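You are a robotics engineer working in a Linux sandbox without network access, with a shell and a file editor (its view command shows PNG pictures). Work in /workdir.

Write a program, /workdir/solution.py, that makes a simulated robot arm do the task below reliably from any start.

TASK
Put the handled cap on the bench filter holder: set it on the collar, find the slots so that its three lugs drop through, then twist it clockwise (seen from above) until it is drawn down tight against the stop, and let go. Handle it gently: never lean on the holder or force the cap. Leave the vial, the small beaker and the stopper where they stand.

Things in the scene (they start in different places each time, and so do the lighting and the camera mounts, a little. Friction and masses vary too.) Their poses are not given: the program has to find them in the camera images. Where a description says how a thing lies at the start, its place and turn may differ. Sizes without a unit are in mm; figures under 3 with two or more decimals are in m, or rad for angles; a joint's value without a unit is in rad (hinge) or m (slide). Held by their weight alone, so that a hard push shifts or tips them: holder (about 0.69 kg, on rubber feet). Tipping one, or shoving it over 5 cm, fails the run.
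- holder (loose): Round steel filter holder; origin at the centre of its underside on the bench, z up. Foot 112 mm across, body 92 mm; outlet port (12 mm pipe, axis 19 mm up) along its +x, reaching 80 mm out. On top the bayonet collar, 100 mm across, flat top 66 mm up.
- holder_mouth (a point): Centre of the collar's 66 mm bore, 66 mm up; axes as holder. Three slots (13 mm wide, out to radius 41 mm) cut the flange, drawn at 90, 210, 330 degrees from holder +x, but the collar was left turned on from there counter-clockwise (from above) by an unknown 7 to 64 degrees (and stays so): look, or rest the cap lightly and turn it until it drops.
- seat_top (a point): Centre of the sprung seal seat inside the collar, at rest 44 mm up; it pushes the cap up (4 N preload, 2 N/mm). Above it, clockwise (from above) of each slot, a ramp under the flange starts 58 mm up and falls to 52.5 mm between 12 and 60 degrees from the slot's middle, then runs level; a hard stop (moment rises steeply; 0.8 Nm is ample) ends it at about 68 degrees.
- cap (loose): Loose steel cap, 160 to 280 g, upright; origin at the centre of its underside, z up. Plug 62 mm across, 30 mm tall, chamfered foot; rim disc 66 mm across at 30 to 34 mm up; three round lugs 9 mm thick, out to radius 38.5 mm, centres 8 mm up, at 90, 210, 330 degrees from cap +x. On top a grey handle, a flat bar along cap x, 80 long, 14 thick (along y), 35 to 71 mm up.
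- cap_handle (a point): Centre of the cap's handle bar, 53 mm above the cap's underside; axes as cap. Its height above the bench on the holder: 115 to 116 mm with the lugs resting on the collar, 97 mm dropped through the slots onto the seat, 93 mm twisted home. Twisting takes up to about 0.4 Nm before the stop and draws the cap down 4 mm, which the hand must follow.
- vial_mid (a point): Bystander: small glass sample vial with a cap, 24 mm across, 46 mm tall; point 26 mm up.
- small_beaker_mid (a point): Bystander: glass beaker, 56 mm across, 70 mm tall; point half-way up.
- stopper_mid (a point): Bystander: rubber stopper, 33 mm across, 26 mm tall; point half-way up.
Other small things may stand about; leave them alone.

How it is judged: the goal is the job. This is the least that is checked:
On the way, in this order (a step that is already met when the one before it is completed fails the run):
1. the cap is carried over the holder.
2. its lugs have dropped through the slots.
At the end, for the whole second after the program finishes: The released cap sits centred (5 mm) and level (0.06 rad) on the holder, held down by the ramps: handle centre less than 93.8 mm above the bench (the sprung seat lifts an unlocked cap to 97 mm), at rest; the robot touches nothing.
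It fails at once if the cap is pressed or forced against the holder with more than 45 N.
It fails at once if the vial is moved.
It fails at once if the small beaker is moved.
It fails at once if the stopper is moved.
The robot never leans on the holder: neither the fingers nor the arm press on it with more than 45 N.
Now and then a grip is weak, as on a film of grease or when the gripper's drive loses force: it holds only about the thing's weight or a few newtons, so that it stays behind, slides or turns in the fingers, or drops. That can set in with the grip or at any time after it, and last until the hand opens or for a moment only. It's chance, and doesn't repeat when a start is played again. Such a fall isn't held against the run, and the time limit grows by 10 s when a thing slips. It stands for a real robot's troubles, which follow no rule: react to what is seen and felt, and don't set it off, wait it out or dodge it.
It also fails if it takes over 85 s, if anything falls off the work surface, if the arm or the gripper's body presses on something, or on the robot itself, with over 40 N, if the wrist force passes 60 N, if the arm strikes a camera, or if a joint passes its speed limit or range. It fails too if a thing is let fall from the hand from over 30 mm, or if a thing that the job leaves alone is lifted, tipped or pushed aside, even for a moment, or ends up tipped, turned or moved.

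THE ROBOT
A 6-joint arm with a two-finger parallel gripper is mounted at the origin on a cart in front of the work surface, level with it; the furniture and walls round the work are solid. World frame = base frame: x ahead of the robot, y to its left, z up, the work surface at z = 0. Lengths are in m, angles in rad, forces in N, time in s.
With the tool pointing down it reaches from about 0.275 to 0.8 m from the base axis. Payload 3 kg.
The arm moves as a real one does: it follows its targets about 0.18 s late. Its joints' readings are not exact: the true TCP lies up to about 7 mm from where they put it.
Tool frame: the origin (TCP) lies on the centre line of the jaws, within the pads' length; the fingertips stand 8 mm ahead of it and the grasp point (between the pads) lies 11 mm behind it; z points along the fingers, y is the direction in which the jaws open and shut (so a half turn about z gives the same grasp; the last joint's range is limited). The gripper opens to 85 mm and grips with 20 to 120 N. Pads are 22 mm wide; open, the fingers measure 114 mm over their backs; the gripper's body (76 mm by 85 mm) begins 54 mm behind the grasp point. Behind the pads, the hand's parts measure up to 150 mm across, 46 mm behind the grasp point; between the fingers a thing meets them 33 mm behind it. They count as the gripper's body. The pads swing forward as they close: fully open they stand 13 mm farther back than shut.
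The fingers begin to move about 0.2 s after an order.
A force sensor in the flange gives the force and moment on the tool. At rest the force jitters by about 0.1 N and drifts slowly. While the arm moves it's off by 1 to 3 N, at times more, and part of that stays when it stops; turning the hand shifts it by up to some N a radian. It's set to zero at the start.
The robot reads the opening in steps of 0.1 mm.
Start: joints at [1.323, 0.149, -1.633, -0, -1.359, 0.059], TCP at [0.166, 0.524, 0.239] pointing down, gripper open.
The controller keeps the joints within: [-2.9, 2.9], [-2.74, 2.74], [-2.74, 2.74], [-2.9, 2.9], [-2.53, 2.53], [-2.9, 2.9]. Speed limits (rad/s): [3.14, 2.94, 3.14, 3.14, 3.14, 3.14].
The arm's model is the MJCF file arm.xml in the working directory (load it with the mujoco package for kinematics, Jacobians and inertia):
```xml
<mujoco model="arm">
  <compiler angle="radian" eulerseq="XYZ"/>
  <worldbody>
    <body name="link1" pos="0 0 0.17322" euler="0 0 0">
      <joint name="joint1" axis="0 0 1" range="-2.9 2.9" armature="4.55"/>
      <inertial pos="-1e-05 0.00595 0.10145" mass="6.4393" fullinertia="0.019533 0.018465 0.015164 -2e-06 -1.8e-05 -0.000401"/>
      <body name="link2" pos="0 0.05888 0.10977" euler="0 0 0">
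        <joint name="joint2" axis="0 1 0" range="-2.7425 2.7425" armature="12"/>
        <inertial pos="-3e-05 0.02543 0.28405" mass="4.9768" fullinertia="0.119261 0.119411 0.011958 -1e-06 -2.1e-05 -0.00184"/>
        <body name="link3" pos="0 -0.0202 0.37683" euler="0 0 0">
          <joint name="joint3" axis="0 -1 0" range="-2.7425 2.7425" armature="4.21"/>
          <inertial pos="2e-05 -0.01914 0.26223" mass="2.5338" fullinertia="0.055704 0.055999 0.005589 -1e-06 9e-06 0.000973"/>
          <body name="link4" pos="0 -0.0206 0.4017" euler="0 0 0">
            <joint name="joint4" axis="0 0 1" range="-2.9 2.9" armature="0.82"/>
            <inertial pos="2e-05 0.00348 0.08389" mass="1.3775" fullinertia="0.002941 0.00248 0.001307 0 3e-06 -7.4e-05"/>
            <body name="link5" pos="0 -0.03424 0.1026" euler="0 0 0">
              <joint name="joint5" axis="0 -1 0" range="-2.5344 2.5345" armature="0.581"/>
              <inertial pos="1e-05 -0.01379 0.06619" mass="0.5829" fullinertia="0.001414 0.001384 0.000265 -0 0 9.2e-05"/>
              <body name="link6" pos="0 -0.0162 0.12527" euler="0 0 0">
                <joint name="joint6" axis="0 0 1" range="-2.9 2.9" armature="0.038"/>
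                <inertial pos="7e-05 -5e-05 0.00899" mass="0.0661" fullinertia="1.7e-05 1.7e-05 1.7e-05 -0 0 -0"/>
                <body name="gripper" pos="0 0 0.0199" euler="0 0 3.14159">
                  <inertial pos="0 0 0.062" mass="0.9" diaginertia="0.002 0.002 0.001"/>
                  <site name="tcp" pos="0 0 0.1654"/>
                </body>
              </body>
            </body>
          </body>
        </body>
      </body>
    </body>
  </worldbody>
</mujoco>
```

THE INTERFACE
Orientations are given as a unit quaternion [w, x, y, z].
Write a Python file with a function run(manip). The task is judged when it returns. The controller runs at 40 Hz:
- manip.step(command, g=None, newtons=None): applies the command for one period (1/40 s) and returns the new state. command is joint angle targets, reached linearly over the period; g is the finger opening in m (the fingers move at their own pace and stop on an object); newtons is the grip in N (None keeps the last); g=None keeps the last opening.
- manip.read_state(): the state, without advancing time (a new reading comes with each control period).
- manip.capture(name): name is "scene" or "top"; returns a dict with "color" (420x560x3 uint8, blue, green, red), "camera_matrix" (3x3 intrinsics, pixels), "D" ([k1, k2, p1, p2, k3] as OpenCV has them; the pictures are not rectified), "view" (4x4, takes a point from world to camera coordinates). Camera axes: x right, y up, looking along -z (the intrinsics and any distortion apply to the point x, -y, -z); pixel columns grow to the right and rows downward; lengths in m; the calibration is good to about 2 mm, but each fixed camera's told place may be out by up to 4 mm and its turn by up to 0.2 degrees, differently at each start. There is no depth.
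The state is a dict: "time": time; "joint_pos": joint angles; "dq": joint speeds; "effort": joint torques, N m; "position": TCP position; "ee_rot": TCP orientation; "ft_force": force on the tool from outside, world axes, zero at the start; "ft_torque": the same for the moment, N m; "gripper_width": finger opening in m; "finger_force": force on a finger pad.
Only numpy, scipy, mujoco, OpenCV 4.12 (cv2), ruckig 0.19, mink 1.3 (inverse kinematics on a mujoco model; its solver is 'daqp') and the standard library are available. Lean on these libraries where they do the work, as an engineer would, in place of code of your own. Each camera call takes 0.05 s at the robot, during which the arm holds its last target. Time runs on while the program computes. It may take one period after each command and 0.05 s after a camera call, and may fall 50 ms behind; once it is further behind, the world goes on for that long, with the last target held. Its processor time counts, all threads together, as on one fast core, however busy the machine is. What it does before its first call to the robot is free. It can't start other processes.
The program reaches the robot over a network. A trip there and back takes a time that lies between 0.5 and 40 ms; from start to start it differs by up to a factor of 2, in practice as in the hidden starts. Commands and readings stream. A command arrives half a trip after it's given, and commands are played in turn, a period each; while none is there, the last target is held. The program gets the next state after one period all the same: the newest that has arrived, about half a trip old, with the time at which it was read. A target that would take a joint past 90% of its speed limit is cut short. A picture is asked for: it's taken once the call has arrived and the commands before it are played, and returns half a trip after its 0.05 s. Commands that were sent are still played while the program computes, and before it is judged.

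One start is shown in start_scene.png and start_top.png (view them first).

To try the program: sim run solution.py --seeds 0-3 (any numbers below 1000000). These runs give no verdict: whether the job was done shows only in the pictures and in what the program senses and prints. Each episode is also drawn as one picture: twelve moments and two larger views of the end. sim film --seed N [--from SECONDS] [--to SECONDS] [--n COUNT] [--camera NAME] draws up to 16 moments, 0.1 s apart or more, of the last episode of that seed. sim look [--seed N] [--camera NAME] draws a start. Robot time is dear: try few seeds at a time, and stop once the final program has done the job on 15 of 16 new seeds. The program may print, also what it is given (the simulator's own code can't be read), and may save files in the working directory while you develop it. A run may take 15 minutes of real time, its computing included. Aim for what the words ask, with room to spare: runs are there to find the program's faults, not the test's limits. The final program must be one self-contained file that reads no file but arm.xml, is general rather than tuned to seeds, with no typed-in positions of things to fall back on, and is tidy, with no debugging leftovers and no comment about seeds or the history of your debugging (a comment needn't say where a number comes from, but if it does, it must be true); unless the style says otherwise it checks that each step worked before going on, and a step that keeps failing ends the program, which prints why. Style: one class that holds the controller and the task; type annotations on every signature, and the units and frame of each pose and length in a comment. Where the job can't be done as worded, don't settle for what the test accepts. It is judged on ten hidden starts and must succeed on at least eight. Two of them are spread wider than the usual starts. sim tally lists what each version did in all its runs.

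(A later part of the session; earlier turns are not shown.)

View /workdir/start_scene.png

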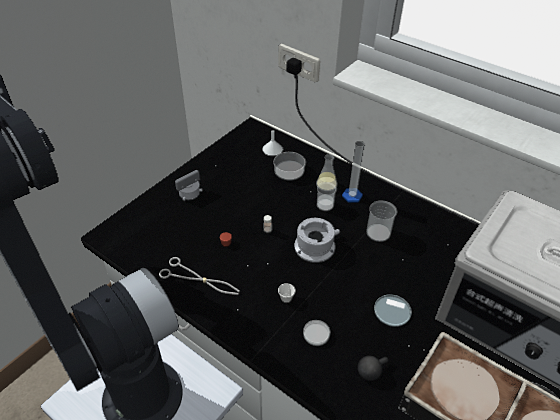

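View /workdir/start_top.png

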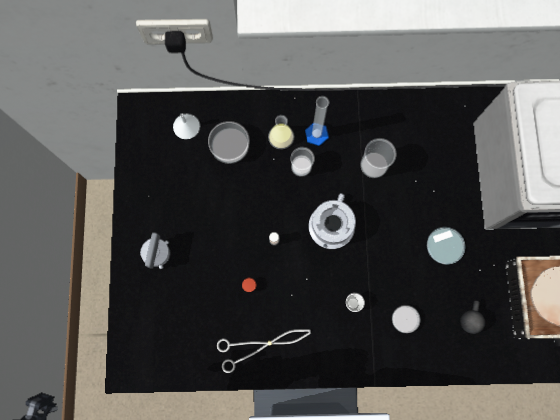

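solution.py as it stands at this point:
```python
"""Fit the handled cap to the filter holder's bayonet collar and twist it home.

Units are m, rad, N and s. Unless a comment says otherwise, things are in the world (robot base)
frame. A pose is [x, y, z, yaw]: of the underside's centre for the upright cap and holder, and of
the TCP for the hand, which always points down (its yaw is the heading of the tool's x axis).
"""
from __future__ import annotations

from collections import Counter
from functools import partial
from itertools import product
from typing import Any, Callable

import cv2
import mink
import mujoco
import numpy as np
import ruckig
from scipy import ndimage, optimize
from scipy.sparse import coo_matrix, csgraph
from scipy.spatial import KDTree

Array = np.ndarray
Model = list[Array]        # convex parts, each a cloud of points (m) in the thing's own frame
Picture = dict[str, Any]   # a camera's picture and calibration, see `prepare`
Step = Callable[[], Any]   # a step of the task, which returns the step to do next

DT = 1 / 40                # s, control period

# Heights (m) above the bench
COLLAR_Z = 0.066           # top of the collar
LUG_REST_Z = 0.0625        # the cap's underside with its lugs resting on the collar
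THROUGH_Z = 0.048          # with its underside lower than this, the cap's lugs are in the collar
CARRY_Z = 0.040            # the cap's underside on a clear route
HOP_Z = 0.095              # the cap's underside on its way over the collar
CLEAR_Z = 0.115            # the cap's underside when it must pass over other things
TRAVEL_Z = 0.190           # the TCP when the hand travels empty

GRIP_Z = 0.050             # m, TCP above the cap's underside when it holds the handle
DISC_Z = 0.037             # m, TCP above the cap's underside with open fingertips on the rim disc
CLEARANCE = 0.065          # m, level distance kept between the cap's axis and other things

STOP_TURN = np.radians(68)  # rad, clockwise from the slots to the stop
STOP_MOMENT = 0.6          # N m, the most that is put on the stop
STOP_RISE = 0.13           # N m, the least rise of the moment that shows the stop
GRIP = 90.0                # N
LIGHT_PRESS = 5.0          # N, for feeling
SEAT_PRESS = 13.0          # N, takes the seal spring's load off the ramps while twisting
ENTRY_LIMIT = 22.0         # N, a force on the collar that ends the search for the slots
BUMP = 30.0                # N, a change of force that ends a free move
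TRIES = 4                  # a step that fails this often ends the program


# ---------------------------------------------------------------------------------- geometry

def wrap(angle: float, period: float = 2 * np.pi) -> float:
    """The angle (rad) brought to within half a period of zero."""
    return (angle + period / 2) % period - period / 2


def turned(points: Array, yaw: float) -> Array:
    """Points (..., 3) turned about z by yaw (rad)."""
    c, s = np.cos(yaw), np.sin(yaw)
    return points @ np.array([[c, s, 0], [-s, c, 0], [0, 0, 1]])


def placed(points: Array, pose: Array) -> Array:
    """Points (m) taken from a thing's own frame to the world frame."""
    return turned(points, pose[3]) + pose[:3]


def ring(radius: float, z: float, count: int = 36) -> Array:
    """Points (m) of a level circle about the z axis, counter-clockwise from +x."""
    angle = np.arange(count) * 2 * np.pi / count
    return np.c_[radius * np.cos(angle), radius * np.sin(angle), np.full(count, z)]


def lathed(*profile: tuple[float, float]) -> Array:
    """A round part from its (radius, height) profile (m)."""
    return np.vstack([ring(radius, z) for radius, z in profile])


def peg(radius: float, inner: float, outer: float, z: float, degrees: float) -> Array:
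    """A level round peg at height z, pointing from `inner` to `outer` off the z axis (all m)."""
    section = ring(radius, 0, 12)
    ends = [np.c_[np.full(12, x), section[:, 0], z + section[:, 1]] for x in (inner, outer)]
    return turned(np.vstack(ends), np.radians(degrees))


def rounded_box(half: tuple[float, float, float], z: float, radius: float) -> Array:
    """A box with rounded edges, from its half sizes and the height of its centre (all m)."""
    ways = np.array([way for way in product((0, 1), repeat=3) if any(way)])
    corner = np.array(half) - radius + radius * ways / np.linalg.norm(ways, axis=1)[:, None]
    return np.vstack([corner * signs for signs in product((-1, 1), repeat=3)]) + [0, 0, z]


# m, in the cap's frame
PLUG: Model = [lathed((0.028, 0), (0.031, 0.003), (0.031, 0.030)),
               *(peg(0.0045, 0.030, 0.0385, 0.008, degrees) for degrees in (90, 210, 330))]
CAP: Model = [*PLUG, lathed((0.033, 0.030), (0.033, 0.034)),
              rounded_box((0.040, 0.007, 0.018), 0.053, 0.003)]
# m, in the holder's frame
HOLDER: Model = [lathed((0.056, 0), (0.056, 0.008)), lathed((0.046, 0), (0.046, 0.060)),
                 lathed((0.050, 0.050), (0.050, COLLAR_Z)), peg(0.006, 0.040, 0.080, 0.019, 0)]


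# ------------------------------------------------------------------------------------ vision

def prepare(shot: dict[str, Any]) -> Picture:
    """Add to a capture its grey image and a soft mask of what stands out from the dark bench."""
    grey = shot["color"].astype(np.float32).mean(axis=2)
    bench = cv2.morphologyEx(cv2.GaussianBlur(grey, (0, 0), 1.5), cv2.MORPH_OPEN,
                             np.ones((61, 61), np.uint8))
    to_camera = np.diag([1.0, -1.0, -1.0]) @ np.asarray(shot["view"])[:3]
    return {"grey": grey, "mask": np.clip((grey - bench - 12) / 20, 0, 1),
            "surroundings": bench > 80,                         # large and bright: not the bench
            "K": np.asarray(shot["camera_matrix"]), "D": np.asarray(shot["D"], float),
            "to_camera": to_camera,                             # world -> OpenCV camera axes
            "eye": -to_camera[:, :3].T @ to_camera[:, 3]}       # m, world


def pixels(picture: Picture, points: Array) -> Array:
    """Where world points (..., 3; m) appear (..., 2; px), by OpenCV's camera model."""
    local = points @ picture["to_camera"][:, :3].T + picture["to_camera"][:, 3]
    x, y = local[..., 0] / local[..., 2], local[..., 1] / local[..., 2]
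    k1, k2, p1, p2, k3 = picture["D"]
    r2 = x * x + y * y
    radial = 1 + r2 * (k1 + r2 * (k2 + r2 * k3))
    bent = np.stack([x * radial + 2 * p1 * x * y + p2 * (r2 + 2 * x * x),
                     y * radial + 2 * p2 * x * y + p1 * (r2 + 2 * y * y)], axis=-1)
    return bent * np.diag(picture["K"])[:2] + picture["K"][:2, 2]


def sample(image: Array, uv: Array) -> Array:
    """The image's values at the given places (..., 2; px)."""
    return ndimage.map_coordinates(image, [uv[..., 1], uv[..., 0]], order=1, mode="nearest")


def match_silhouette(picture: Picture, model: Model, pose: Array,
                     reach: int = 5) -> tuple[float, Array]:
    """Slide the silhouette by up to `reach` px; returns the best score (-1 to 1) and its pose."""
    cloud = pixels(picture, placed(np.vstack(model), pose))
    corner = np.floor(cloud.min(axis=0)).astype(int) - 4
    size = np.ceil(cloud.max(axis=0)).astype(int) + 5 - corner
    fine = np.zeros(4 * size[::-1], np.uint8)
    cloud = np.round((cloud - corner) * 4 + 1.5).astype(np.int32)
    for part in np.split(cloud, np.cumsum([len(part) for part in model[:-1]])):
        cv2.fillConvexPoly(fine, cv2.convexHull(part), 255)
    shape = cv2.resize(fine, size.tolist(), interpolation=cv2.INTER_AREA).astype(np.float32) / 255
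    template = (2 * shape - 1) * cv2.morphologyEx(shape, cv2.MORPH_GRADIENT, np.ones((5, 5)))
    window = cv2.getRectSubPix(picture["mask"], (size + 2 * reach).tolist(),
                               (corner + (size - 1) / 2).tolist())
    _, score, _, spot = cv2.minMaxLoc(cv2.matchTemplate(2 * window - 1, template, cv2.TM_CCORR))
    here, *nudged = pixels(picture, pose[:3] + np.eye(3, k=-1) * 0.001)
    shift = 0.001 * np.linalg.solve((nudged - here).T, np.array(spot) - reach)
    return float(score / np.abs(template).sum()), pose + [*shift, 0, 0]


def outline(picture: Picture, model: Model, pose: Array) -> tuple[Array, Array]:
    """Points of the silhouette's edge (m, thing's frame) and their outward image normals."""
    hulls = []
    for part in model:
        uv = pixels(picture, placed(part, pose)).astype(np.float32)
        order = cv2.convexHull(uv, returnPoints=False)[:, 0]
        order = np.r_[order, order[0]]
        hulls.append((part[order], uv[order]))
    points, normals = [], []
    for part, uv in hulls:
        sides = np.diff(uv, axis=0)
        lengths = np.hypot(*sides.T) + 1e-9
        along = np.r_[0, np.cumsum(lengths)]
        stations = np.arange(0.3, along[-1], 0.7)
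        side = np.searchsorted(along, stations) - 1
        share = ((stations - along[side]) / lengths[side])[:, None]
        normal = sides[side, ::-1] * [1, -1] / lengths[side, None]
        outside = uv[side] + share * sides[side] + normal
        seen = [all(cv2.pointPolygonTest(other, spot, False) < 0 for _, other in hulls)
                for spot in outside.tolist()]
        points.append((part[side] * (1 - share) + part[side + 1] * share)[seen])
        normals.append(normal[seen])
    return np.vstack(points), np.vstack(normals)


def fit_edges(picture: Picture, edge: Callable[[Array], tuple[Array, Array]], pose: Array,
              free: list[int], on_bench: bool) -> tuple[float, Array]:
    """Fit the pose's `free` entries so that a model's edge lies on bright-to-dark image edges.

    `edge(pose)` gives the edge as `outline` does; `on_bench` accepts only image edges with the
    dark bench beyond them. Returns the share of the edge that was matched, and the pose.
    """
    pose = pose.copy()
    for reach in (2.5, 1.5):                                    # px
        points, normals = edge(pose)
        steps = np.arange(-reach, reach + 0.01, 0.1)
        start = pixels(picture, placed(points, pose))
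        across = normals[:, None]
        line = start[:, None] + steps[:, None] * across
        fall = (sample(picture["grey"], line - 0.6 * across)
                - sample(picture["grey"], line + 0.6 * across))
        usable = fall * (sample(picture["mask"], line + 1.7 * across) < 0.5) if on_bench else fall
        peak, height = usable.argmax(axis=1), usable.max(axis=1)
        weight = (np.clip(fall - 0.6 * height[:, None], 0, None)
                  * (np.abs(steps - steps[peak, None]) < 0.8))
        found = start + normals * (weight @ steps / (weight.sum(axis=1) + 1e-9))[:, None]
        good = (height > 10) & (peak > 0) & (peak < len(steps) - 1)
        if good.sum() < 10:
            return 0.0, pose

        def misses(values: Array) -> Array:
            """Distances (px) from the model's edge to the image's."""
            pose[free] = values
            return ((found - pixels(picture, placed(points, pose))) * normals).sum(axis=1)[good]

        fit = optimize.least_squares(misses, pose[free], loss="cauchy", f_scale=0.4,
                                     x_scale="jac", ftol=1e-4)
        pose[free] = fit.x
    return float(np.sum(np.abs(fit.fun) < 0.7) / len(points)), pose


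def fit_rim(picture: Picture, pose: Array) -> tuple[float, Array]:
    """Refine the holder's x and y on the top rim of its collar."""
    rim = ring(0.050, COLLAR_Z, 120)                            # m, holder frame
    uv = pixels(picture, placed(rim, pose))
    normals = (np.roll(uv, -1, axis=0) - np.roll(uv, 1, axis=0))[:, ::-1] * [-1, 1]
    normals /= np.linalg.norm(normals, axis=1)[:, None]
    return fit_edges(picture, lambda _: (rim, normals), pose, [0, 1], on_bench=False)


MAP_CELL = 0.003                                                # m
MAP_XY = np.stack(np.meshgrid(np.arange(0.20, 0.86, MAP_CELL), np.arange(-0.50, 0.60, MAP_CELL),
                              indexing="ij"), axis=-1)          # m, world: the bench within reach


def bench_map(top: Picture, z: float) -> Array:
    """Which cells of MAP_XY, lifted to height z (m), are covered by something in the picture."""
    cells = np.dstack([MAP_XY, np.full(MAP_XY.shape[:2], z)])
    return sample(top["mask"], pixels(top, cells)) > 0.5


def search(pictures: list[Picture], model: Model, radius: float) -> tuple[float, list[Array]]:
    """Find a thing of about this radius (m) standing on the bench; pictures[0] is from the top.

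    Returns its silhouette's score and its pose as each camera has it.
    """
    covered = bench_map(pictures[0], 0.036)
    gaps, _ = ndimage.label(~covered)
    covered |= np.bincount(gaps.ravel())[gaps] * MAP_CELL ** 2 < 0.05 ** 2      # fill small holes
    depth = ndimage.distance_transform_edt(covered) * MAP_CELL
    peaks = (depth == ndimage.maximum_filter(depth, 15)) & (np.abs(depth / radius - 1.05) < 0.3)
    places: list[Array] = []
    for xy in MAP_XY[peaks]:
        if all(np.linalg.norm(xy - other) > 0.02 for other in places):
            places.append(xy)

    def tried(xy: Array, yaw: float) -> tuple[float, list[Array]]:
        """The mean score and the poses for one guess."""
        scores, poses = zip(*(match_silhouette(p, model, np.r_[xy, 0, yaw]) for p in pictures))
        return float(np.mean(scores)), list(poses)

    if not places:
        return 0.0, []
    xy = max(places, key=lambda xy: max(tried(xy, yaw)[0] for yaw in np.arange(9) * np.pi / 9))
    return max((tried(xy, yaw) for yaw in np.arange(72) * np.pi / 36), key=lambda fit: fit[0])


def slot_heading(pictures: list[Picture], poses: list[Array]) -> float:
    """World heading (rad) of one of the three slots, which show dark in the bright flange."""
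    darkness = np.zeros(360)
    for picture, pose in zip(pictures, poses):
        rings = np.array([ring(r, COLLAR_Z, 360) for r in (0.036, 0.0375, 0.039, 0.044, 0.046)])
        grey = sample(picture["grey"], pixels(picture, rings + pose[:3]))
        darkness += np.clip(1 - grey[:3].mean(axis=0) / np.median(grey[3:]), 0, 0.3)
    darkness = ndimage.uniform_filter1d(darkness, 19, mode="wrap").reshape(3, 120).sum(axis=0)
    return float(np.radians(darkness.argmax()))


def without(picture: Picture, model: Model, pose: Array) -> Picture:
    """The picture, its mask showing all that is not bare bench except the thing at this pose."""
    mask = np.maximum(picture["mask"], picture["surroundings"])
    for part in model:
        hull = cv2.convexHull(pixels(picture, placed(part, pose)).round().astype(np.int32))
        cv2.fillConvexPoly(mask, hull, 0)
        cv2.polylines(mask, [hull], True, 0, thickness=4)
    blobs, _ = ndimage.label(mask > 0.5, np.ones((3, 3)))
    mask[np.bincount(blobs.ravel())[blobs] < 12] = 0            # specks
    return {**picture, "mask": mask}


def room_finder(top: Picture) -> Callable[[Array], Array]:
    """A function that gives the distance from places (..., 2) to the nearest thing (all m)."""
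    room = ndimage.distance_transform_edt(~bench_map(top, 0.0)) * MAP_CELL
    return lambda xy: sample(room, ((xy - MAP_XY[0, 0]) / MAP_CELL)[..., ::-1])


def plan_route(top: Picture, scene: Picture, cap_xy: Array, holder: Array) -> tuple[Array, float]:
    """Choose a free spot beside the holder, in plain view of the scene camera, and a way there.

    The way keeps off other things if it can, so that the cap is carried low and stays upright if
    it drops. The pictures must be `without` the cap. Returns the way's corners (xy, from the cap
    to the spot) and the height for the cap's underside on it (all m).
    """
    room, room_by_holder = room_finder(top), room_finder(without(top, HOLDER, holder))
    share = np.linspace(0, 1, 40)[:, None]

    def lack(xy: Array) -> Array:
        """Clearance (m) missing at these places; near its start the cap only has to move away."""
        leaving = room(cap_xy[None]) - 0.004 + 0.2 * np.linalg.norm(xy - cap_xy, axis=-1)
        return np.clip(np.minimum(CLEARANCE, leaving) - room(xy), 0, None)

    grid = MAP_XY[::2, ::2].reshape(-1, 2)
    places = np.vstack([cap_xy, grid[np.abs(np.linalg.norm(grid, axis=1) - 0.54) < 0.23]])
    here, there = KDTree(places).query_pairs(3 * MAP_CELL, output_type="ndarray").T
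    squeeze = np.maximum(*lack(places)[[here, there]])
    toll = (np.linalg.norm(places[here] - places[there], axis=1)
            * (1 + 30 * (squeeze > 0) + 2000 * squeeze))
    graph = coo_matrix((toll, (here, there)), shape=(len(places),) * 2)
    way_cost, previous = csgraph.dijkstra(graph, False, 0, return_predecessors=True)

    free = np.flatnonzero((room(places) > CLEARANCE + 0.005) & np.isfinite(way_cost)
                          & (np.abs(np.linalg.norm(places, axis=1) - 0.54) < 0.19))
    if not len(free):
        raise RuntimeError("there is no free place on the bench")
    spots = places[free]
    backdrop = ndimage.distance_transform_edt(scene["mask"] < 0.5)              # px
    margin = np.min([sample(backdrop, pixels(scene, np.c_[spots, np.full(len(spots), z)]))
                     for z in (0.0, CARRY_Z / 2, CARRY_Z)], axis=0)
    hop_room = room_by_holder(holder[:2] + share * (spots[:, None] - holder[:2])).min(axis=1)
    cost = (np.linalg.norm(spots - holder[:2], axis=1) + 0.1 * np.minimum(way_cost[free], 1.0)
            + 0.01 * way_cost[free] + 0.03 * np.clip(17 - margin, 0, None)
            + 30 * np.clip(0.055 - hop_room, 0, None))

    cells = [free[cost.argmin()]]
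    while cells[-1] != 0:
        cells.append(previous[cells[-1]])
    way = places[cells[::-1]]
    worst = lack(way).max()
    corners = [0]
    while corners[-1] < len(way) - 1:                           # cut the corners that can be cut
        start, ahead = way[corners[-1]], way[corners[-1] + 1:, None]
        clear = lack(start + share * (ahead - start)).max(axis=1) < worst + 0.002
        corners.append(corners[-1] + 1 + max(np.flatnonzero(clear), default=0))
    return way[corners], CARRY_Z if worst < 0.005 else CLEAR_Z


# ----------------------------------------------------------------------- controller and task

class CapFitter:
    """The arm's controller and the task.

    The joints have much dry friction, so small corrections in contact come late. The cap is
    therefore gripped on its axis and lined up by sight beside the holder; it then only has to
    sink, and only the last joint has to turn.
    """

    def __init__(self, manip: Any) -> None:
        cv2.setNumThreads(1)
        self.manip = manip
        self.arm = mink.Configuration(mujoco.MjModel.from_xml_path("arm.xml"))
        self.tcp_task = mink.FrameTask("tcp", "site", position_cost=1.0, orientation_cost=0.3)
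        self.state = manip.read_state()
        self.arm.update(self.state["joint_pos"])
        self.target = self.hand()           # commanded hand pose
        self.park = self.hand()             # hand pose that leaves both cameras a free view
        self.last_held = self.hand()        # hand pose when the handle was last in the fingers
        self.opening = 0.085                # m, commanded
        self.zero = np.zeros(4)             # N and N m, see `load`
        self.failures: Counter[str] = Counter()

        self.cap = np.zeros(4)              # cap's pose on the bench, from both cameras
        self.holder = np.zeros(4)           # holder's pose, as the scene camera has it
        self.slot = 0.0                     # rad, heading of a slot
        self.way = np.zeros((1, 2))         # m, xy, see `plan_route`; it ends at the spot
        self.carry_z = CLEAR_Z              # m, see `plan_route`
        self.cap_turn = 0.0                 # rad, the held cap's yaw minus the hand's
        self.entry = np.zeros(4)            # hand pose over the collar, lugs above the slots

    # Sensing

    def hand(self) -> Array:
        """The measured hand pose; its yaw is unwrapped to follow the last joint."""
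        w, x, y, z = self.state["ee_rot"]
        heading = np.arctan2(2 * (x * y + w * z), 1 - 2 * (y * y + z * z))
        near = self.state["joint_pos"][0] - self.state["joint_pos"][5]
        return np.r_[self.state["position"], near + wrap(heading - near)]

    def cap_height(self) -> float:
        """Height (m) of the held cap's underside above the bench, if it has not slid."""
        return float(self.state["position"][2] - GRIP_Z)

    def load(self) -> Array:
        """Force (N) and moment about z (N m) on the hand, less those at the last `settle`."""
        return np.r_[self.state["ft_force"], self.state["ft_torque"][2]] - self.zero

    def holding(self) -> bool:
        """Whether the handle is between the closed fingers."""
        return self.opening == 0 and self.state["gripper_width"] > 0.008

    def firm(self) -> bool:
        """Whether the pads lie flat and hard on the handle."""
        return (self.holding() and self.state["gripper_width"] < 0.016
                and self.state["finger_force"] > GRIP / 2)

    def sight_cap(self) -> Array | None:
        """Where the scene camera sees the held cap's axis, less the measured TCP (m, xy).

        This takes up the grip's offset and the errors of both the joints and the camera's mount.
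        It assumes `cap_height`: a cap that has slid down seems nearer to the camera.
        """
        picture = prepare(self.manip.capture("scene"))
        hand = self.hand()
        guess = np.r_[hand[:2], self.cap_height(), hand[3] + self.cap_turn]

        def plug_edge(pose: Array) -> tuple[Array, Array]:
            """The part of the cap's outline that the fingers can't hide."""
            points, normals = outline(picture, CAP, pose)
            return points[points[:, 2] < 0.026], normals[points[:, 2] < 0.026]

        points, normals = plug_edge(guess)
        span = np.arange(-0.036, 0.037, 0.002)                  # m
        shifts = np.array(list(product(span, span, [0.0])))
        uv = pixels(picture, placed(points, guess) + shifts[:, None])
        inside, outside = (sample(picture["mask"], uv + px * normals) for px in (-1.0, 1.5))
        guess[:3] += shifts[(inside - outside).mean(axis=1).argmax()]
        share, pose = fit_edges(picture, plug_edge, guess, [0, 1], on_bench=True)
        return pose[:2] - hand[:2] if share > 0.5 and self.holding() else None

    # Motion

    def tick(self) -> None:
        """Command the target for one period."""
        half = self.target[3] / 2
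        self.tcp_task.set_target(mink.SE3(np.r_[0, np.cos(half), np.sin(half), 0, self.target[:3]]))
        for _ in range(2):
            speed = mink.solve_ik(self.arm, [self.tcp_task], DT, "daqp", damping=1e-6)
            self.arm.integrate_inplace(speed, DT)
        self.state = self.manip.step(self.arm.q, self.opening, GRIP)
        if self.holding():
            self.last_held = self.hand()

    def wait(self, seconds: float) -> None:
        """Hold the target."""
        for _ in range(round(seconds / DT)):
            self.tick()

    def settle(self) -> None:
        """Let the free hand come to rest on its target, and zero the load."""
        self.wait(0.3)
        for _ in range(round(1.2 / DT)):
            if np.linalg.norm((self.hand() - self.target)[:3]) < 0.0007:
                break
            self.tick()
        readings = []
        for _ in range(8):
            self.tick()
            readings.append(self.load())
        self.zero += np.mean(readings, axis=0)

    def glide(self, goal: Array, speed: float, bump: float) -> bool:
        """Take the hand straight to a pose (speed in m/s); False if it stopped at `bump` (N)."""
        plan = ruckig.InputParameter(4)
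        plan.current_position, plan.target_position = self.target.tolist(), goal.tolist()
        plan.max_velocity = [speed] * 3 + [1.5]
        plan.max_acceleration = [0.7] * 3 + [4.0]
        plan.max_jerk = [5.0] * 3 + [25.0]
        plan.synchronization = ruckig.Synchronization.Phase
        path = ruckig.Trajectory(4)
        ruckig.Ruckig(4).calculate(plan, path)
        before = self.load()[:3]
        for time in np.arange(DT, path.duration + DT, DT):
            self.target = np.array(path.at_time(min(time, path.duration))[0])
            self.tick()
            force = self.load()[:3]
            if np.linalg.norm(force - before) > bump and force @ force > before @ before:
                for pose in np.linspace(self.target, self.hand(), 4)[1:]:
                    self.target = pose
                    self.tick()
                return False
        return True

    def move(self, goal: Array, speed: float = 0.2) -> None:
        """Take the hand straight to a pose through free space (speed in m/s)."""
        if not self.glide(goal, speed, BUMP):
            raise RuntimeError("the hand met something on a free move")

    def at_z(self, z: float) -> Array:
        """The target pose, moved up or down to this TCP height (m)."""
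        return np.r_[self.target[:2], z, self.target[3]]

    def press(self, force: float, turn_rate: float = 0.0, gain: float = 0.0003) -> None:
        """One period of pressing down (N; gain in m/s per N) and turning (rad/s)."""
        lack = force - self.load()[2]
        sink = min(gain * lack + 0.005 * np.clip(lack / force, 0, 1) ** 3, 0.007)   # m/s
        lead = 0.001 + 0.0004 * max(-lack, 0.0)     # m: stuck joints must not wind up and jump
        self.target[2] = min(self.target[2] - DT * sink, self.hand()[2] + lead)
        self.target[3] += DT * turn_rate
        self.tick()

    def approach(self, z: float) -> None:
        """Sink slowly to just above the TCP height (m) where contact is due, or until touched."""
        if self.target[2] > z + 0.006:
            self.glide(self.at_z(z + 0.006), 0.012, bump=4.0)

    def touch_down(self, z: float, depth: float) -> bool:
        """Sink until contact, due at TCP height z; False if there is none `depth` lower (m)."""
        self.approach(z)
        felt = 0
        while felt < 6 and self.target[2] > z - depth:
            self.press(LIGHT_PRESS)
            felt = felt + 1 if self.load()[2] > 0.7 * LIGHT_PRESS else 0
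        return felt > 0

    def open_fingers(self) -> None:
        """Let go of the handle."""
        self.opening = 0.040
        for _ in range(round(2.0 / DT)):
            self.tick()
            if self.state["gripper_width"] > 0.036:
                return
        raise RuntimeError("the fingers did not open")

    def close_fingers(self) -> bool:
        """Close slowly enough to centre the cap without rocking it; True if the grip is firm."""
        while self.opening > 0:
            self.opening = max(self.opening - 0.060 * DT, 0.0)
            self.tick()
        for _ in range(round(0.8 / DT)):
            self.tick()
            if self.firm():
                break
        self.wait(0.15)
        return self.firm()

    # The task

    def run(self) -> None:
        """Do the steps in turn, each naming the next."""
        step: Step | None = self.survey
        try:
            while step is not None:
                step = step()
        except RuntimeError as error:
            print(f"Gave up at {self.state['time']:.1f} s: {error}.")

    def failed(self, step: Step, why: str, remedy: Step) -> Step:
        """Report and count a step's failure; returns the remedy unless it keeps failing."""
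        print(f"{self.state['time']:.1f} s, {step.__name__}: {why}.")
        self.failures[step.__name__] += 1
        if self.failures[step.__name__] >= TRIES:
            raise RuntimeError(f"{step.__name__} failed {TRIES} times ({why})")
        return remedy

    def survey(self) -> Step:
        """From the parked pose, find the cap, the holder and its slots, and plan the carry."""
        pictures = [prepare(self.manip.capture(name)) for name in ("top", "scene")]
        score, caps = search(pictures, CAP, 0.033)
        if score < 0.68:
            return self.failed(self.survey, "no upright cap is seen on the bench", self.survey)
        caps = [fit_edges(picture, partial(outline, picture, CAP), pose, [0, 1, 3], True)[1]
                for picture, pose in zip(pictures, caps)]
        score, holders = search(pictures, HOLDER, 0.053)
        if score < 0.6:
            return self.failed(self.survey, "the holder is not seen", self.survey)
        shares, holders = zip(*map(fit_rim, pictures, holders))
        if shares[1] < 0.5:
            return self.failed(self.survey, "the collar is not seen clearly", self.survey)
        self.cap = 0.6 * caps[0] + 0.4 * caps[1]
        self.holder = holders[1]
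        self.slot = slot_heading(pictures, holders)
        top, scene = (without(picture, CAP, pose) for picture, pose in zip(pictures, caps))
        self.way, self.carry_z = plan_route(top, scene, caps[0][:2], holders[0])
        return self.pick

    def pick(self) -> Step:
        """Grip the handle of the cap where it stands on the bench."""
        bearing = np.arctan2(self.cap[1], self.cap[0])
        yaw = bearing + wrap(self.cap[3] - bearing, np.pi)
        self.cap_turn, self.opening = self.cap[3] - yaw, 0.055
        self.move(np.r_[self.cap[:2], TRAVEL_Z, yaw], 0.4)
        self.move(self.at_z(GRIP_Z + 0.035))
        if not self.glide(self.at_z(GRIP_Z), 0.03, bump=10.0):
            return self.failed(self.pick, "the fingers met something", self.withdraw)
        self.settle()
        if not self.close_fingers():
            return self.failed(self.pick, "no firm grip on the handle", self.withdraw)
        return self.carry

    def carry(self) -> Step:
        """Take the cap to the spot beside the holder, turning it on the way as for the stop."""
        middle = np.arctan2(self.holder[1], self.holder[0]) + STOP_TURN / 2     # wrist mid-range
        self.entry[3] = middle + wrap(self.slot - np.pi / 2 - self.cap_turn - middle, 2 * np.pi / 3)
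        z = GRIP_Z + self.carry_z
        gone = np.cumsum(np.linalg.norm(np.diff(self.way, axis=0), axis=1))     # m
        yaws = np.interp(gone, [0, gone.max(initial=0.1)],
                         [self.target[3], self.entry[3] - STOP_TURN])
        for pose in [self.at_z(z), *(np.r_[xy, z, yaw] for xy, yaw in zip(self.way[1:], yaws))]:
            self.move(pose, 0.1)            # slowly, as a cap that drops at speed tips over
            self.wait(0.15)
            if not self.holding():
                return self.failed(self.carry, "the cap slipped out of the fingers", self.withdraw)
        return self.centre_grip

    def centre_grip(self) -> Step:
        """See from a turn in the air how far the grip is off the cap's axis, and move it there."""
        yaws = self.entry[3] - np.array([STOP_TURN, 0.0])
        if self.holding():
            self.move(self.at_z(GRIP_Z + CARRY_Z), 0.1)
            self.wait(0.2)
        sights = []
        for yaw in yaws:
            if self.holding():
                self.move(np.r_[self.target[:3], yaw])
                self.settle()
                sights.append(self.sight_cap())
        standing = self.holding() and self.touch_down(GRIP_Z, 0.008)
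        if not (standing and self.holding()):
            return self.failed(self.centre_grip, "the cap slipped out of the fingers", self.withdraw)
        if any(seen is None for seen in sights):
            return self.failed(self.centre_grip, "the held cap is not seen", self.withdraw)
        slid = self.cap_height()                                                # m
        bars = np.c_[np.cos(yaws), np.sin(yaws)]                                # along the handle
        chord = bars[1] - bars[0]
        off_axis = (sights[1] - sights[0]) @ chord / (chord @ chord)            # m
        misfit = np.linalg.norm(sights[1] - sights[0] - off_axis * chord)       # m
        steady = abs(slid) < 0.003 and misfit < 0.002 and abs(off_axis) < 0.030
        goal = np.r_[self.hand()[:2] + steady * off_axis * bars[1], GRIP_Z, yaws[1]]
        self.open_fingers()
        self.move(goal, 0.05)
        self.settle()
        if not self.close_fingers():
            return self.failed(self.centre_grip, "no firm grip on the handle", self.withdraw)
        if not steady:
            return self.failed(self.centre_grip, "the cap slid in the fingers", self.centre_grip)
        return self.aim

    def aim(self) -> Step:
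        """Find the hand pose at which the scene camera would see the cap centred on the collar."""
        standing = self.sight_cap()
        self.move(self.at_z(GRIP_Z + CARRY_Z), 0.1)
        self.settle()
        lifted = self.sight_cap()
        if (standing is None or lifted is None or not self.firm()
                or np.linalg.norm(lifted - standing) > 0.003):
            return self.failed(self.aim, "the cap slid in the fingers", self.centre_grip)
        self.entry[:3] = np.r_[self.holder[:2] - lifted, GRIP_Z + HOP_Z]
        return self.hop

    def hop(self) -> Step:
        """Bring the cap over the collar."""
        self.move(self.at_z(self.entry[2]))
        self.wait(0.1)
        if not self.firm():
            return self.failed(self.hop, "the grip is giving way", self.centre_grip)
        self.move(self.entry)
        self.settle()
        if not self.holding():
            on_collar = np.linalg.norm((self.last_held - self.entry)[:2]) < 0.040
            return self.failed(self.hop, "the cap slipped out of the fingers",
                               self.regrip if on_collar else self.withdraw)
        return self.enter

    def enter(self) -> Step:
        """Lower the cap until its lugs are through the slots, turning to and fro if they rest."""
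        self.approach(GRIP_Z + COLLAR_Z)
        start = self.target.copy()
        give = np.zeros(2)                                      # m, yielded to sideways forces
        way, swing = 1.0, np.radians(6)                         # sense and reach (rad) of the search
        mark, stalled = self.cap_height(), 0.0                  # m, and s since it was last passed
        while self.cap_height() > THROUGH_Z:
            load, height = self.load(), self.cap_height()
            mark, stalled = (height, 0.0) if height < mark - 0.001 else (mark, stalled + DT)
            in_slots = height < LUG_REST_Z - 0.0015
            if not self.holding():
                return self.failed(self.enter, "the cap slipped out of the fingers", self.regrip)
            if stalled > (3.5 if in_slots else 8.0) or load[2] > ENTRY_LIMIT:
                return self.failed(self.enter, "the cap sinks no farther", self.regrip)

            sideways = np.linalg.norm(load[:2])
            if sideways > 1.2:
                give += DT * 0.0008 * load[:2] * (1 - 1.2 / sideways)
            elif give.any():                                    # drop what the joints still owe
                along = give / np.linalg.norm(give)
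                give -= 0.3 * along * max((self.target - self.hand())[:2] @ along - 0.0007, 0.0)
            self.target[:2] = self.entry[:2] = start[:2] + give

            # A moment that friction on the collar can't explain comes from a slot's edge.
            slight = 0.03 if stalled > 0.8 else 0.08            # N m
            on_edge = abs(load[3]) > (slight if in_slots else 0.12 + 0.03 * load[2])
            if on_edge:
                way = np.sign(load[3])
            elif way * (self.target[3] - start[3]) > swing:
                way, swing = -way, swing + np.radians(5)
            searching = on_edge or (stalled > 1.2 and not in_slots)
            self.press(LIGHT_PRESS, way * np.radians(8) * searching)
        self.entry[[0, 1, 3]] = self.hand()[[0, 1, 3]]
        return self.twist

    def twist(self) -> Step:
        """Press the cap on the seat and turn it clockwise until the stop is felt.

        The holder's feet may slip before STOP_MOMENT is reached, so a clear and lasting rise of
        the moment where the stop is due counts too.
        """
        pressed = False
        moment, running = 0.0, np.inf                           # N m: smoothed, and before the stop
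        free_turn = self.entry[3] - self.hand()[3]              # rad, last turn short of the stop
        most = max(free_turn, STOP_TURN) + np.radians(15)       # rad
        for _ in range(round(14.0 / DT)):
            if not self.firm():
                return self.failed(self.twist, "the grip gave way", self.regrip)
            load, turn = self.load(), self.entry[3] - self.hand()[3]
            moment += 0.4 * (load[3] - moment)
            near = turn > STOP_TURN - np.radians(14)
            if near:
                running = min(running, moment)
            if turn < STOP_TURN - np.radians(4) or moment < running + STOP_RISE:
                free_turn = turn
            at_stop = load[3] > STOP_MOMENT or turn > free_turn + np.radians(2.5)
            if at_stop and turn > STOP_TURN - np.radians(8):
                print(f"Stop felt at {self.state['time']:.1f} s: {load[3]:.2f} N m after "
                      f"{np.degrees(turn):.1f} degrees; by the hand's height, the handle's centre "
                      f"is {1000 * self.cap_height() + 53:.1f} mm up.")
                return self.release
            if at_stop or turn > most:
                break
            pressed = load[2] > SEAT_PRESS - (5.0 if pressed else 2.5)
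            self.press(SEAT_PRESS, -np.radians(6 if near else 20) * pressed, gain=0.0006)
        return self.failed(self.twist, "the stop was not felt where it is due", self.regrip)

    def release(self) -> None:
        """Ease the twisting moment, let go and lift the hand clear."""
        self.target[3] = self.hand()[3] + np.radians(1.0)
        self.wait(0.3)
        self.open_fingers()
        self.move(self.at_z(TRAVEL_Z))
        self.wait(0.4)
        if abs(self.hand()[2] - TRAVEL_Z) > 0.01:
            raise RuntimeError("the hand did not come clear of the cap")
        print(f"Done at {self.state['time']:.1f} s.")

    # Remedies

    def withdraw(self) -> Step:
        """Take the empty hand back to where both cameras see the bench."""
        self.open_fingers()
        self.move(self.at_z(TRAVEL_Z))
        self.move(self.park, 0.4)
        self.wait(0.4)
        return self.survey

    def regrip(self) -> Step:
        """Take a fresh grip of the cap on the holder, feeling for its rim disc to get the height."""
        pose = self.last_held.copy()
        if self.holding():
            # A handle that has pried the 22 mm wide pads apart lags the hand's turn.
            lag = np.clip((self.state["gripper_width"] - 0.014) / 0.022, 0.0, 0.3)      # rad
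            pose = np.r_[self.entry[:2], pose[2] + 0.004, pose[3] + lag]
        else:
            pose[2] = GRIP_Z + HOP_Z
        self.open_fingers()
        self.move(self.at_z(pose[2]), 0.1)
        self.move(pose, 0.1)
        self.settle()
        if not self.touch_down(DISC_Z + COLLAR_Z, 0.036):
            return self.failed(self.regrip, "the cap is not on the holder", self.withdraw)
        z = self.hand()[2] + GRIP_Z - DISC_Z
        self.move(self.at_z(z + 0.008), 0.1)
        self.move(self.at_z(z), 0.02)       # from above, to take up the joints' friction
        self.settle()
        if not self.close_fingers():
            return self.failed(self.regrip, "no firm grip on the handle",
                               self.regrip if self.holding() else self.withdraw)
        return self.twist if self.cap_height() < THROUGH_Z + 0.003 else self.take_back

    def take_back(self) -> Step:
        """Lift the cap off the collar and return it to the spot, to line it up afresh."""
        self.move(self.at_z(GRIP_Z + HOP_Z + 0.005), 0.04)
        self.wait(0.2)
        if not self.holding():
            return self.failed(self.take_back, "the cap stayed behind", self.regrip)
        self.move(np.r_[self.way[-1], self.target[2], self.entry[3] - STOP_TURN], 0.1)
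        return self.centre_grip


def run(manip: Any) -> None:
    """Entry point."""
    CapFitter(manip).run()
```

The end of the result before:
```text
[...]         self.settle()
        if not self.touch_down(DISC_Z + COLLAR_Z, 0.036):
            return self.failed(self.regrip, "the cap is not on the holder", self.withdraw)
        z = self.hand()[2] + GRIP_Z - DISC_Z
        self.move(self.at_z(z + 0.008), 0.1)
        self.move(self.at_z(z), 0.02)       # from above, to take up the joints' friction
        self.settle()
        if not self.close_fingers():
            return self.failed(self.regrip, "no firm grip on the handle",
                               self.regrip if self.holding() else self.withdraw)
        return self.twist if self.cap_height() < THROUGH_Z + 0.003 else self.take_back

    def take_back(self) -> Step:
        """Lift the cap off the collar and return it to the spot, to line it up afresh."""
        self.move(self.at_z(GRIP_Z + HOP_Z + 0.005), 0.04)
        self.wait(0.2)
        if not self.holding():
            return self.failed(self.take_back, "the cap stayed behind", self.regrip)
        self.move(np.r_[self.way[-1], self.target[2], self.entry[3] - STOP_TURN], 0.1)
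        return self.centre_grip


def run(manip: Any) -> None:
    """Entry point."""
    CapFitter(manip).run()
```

```bash
cd /workdir; python - <<'E'
s=open('solution.py').read()
def rep(a,b):
    global s
    assert s.count(a)==1,a
    s=s.replace(a,b)
rep("# N m, the most that is put on the stop","# N m, a moment that ends the twist at once")
rep('self.centre_grip, "the cap slipped out of the fingers"','self.centre_grip, "the cap slipped out"')
rep("# sense and reach (rad) of the search","# the search's sense and reach (rad)")
rep('"""Take a fresh grip of the cap on the holder, feeling for its rim disc to get the height."""','"""Grip the cap afresh on the holder, feeling for its rim disc to get the height."""')
rep('''PLUG: Model = [lathed((0.028, 0), (0.031, 0.003), (0.031, 0.030)),
               *(peg(0.0045, 0.030, 0.0385, 0.008, degrees) for degrees in (90, 210, 330))]
CAP: Model = [*PLUG, lathed((0.033, 0.030), (0.033, 0.034)),
''','''CAP: Model = [lathed((0.028, 0), (0.031, 0.003), (0.031, 0.030)),
              *(peg(0.0045, 0.030, 0.0385, 0.008, degrees) for degrees in (90, 210, 330)),
              lathed((0.033, 0.030), (0.033, 0.034)),
''')
rep("# m, in the cap's frame","# m, in the cap's frame: plug, lugs, rim disc, handle")
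rep("# m, in the holder's frame","# m, in the holder's frame: foot, body, collar, port")
open('solution.py','w').write(s)
E
awk 'length>100{print FNR}' solution.py; grep -n 'DBG\|PLUG\|seed' solution.py; sim run solution.py --seeds 100-107
```

```text
seed 100: ran (42.18 s, 1.43 s of it while the program computed)
  peaks (forces smoothed over 0.04 s; joint_speed as a share of its limit): {'wrist_N': 11.02, 'joint_speed': 0.47}
  printed:
    Stop felt at 38.8 s: 0.54 N m after 69.2 degrees; by the hand's height, the handle's centre is 92.8 mm up.
    Done at 40.9 s.
seed 101: ran (45.64 s, 1.57 s of it while the program computed)
  peaks (forces smoothed over 0.04 s; joint_speed as a share of its limit): {'wrist_N': 13.31, 'joint_speed': 0.47}
  printed:
    Stop felt at 42.3 s: 0.48 N m after 69.8 degrees; by the hand's height, the handle's centre is 92.6 mm up.
    Done at 44.3 s.
seed 102: ran (39.0 s, 1.51 s of it while the program computed)
  peaks (forces smoothed over 0.04 s; joint_speed as a share of its limit): {'wrist_N': 14.47, 'joint_speed': 0.47}
  printed:
    Stop felt at 35.6 s: 0.55 N m after 67.9 degrees; by the hand's height, the handle's centre is 93.2 mm up.
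    Done at 37.7 s.
seed 103: ran (39.45 s, 1.52 s of it while the program computed)
  peaks (forces smoothed over 0.04 s; joint_speed as a share of its limit): {'wrist_N': 11.5, 'joint_speed': 0.47}
  printed:
    Stop felt at 36.1 s: 0.62 N m after 67.9 degrees; by the hand's height, the handle's centre is 92.6 mm up.
    Done at 38.1 s.
seed 104: ran (40.35 s, 1.74 s of it while the program computed)
  peaks (forces smoothed over 0.04 s; joint_speed as a share of its limit): {'wrist_N': 14.42, 'joint_speed': 0.47}
  printed:
    Stop felt at 37.0 s: 0.51 N m after 69.6 degrees; by the hand's height, the handle's centre is 92.4 mm up.
    Done at 39.0 s.
seed 105: ran (40.83 s, 1.6 s of it while the program computed)
  peaks (forces smoothed over 0.04 s; joint_speed as a share of its limit): {'wrist_N': 12.13, 'joint_speed': 0.47}
  printed:
    Stop felt at 37.5 s: 0.51 N m after 66.7 degrees; by the hand's height, the handle's centre is 93.1 mm up.
    Done at 39.5 s.
seed 106: ran (44.44 s, 1.48 s of it while the program computed)
  peaks (forces smoothed over 0.04 s; joint_speed as a share of its limit): {'wrist_N': 11.3, 'joint_speed': 0.47}
  printed:
    Stop felt at 41.1 s: 0.65 N m after 67.8 degrees; by the hand's height, the handle's centre is 93.3 mm up.
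    Done at 43.1 s.
seed 107: ran (39.0 s, 1.5 s of it while the program computed)
  peaks (forces smoothed over 0.04 s; joint_speed as a share of its limit): {'wrist_N': 18.03, 'joint_speed': 0.47}
  printed:
    Stop felt at 35.6 s: 0.49 N m after 66.7 degrees; by the hand's height, the handle's centre is 92.4 mm up.
    Done at 37.7 s.
seed 100 drawn, picture: /workdir/pics/film_76_100.png
seed 101 drawn, picture: /workdir/pics/film_76_101.png
seed 102 drawn, picture: /workdir/pics/film_76_102.png
seed 103 drawn, picture: /workdir/pics/film_76_103.png
seed 104 drawn, picture: /workdir/pics/film_76_104.png
seed 105 drawn, picture: /workdir/pics/film_76_105.png
seed 106 drawn, picture: /workdir/pics/film_76_106.png
seed 107 drawn, picture: /workdir/pics/film_76_107.png
8 run
```

```bash
cd /workdir; sim run solution.py --seeds 108-115 | grep -v 'drawn\|printed'; python - <<'E'
import cv2,glob,numpy as np
T=[]
for k in range(100,116):
    im=cv2.imread(sorted(glob.glob(f'/workdir/pics/film_*_{k}.png'))[-1])[675:,600:][130:370,150:470]
    im=cv2.resize(im,None,fx=1.5,fy=1.5,interpolation=cv2.INTER_CUBIC);cv2.putText(im,str(k),(5,20),0,.7,(0,255,0),2);T.append(im)
cv2.imwrite('/workdir/q.png',np.vstack([np.hstack(T[i:i+4]) for i in range(0,16,4)]))
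E
sim tally
```

View /workdir/q.png

```text
seed 108: ran (39.93 s, 1.68 s of it while the program computed)
  peaks (forces smoothed over 0.04 s; joint_speed as a share of its limit): {'wrist_N': 16.51, 'joint_speed': 0.47}
    Stop felt at 36.6 s: 0.54 N m after 67.7 degrees; by the hand's height, the handle's centre is 92.7 mm up.
    Done at 38.6 s.
seed 109: ran (41.45 s, 1.45 s of it while the program computed)
  peaks (forces smoothed over 0.04 s; joint_speed as a share of its limit): {'wrist_N': 17.81, 'joint_speed': 0.48}
    Stop felt at 38.1 s: 0.63 N m after 71.0 degrees; by the hand's height, the handle's centre is 92.5 mm up.
    Done at 40.1 s.
seed 110: ran (44.41 s, 1.66 s of it while the program computed)
  peaks (forces smoothed over 0.04 s; joint_speed as a share of its limit): {'wrist_N': 12.06, 'joint_speed': 0.47}
    Stop felt at 41.0 s: 0.61 N m after 69.2 degrees; by the hand's height, the handle's centre is 93.3 mm up.
    Done at 43.1 s.
seed 111: ran (39.13 s, 1.77 s of it while the program computed)
  peaks (forces smoothed over 0.04 s; joint_speed as a share of its limit): {'wrist_N': 22.65, 'joint_speed': 0.47}
    Stop felt at 35.8 s: 0.49 N m after 66.8 degrees; by the hand's height, the handle's centre is 92.9 mm up.
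    Done at 37.8 s.
seed 112: ran (38.5 s, 1.64 s of it while the program computed)
  peaks (forces smoothed over 0.04 s; joint_speed as a share of its limit): {'wrist_N': 20.19, 'joint_speed': 0.47}
    Stop felt at 35.1 s: 0.65 N m after 67.9 degrees; by the hand's height, the handle's centre is 93.2 mm up.
    Done at 37.2 s.
seed 113: ran (41.16 s, 1.52 s of it while the program computed)
  peaks (forces smoothed over 0.04 s; joint_speed as a share of its limit): {'wrist_N': 15.68, 'joint_speed': 0.47}
    Stop felt at 37.8 s: 0.63 N m after 68.3 degrees; by the hand's height, the handle's centre is 92.7 mm up.
    Done at 39.8 s.
seed 114: ran (44.09 s, 1.53 s of it while the program computed)
  peaks (forces smoothed over 0.04 s; joint_speed as a share of its limit): {'wrist_N': 10.83, 'joint_speed': 0.47}
    Stop felt at 40.7 s: 0.56 N m after 71.7 degrees; by the hand's height, the handle's centre is 92.8 mm up.
    Done at 42.8 s.
seed 115: ran (47.43 s, 1.68 s of it while the program computed)
  peaks (forces smoothed over 0.04 s; joint_speed as a share of its limit): {'wrist_N': 17.6, 'joint_speed': 0.47}
    Stop felt at 44.1 s: 0.55 N m after 69.2 degrees; by the hand's height, the handle's centre is 92.7 mm up.
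    Done at 46.1 s.
8 run
version 1, cap.py: 2 runs, on seeds 0-1; peak wrist force 0 N, highest fall 0 mm, largest shift of a thing to be left alone 0 mm
version 2, cap.py: 34 runs, on seeds 2-11,20-43; peak wrist force 0 N, highest fall 0 mm, largest shift of a thing to be left alone 0 mm
version 3, exp1.py: 1 runs, on seeds 0; peak wrist force 10 N, highest fall 0 mm, largest shift of a thing to be left alone 0 mm
version 4, exp2.py: 1 runs, on seeds 1; peak wrist force 16 N, highest fall 0 mm, largest shift of a thing to be left alone 0 mm
version 5, dev.py: 8 runs, on seeds 2-6; peak wrist force 20 N, highest fall 0 mm, largest shift of a thing to be left alone 0 mm
version 6, f1.py: 4 runs, on seeds 7-10; peak wrist force 18 N, highest fall 0 mm, largest shift of a thing to be left alone 0 mm
version 7, f2.py: 6 runs, on seeds 0-5; peak wrist force 20 N, highest fall 78 mm, largest shift of a thing to be left alone 3 mm
version 8, f2.py: 3 runs, on seeds 1,4-5; peak wrist force 30 N, highest fall 23 mm, largest shift of a thing to be left alone 0 mm
version 9, f3.py: 6 runs, on seeds 1,5,8; peak wrist force 12 N, highest fall 25 mm, largest shift of a thing to be left alone 7 mm
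version 10, f1.py: 3 runs, on seeds 1,4-5; peak wrist force 18 N, highest fall 8 mm, largest shift of a thing to be left alone 0 mm
version 11, solution.py as it stands: 16 runs, on seeds 100-115; peak wrist force 23 N, highest fall 0 mm, largest shift of a thing to be left alone 0 mm
```

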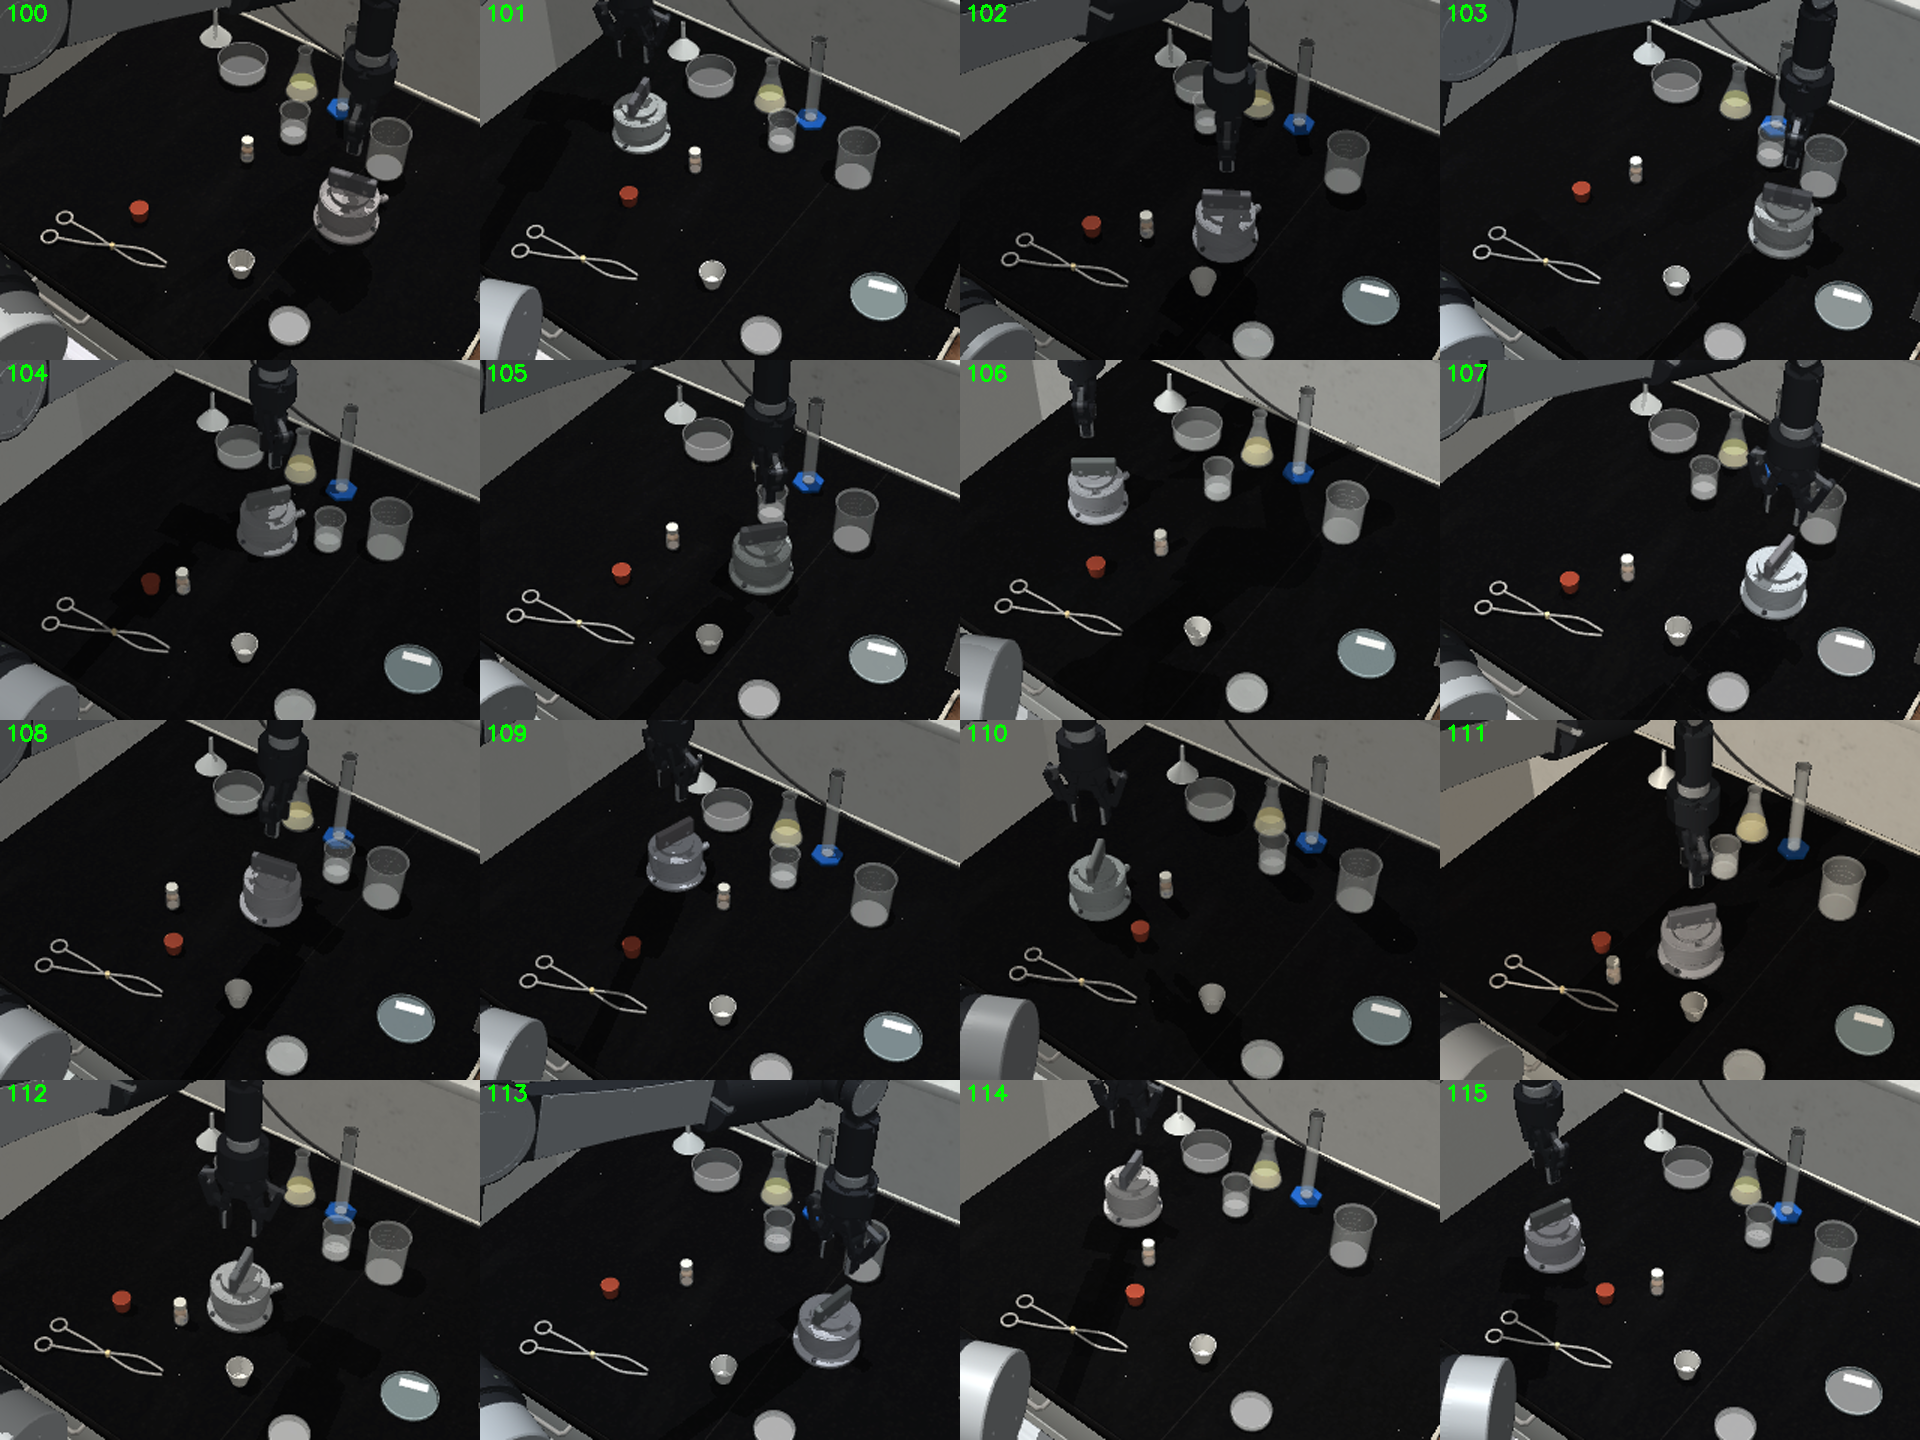

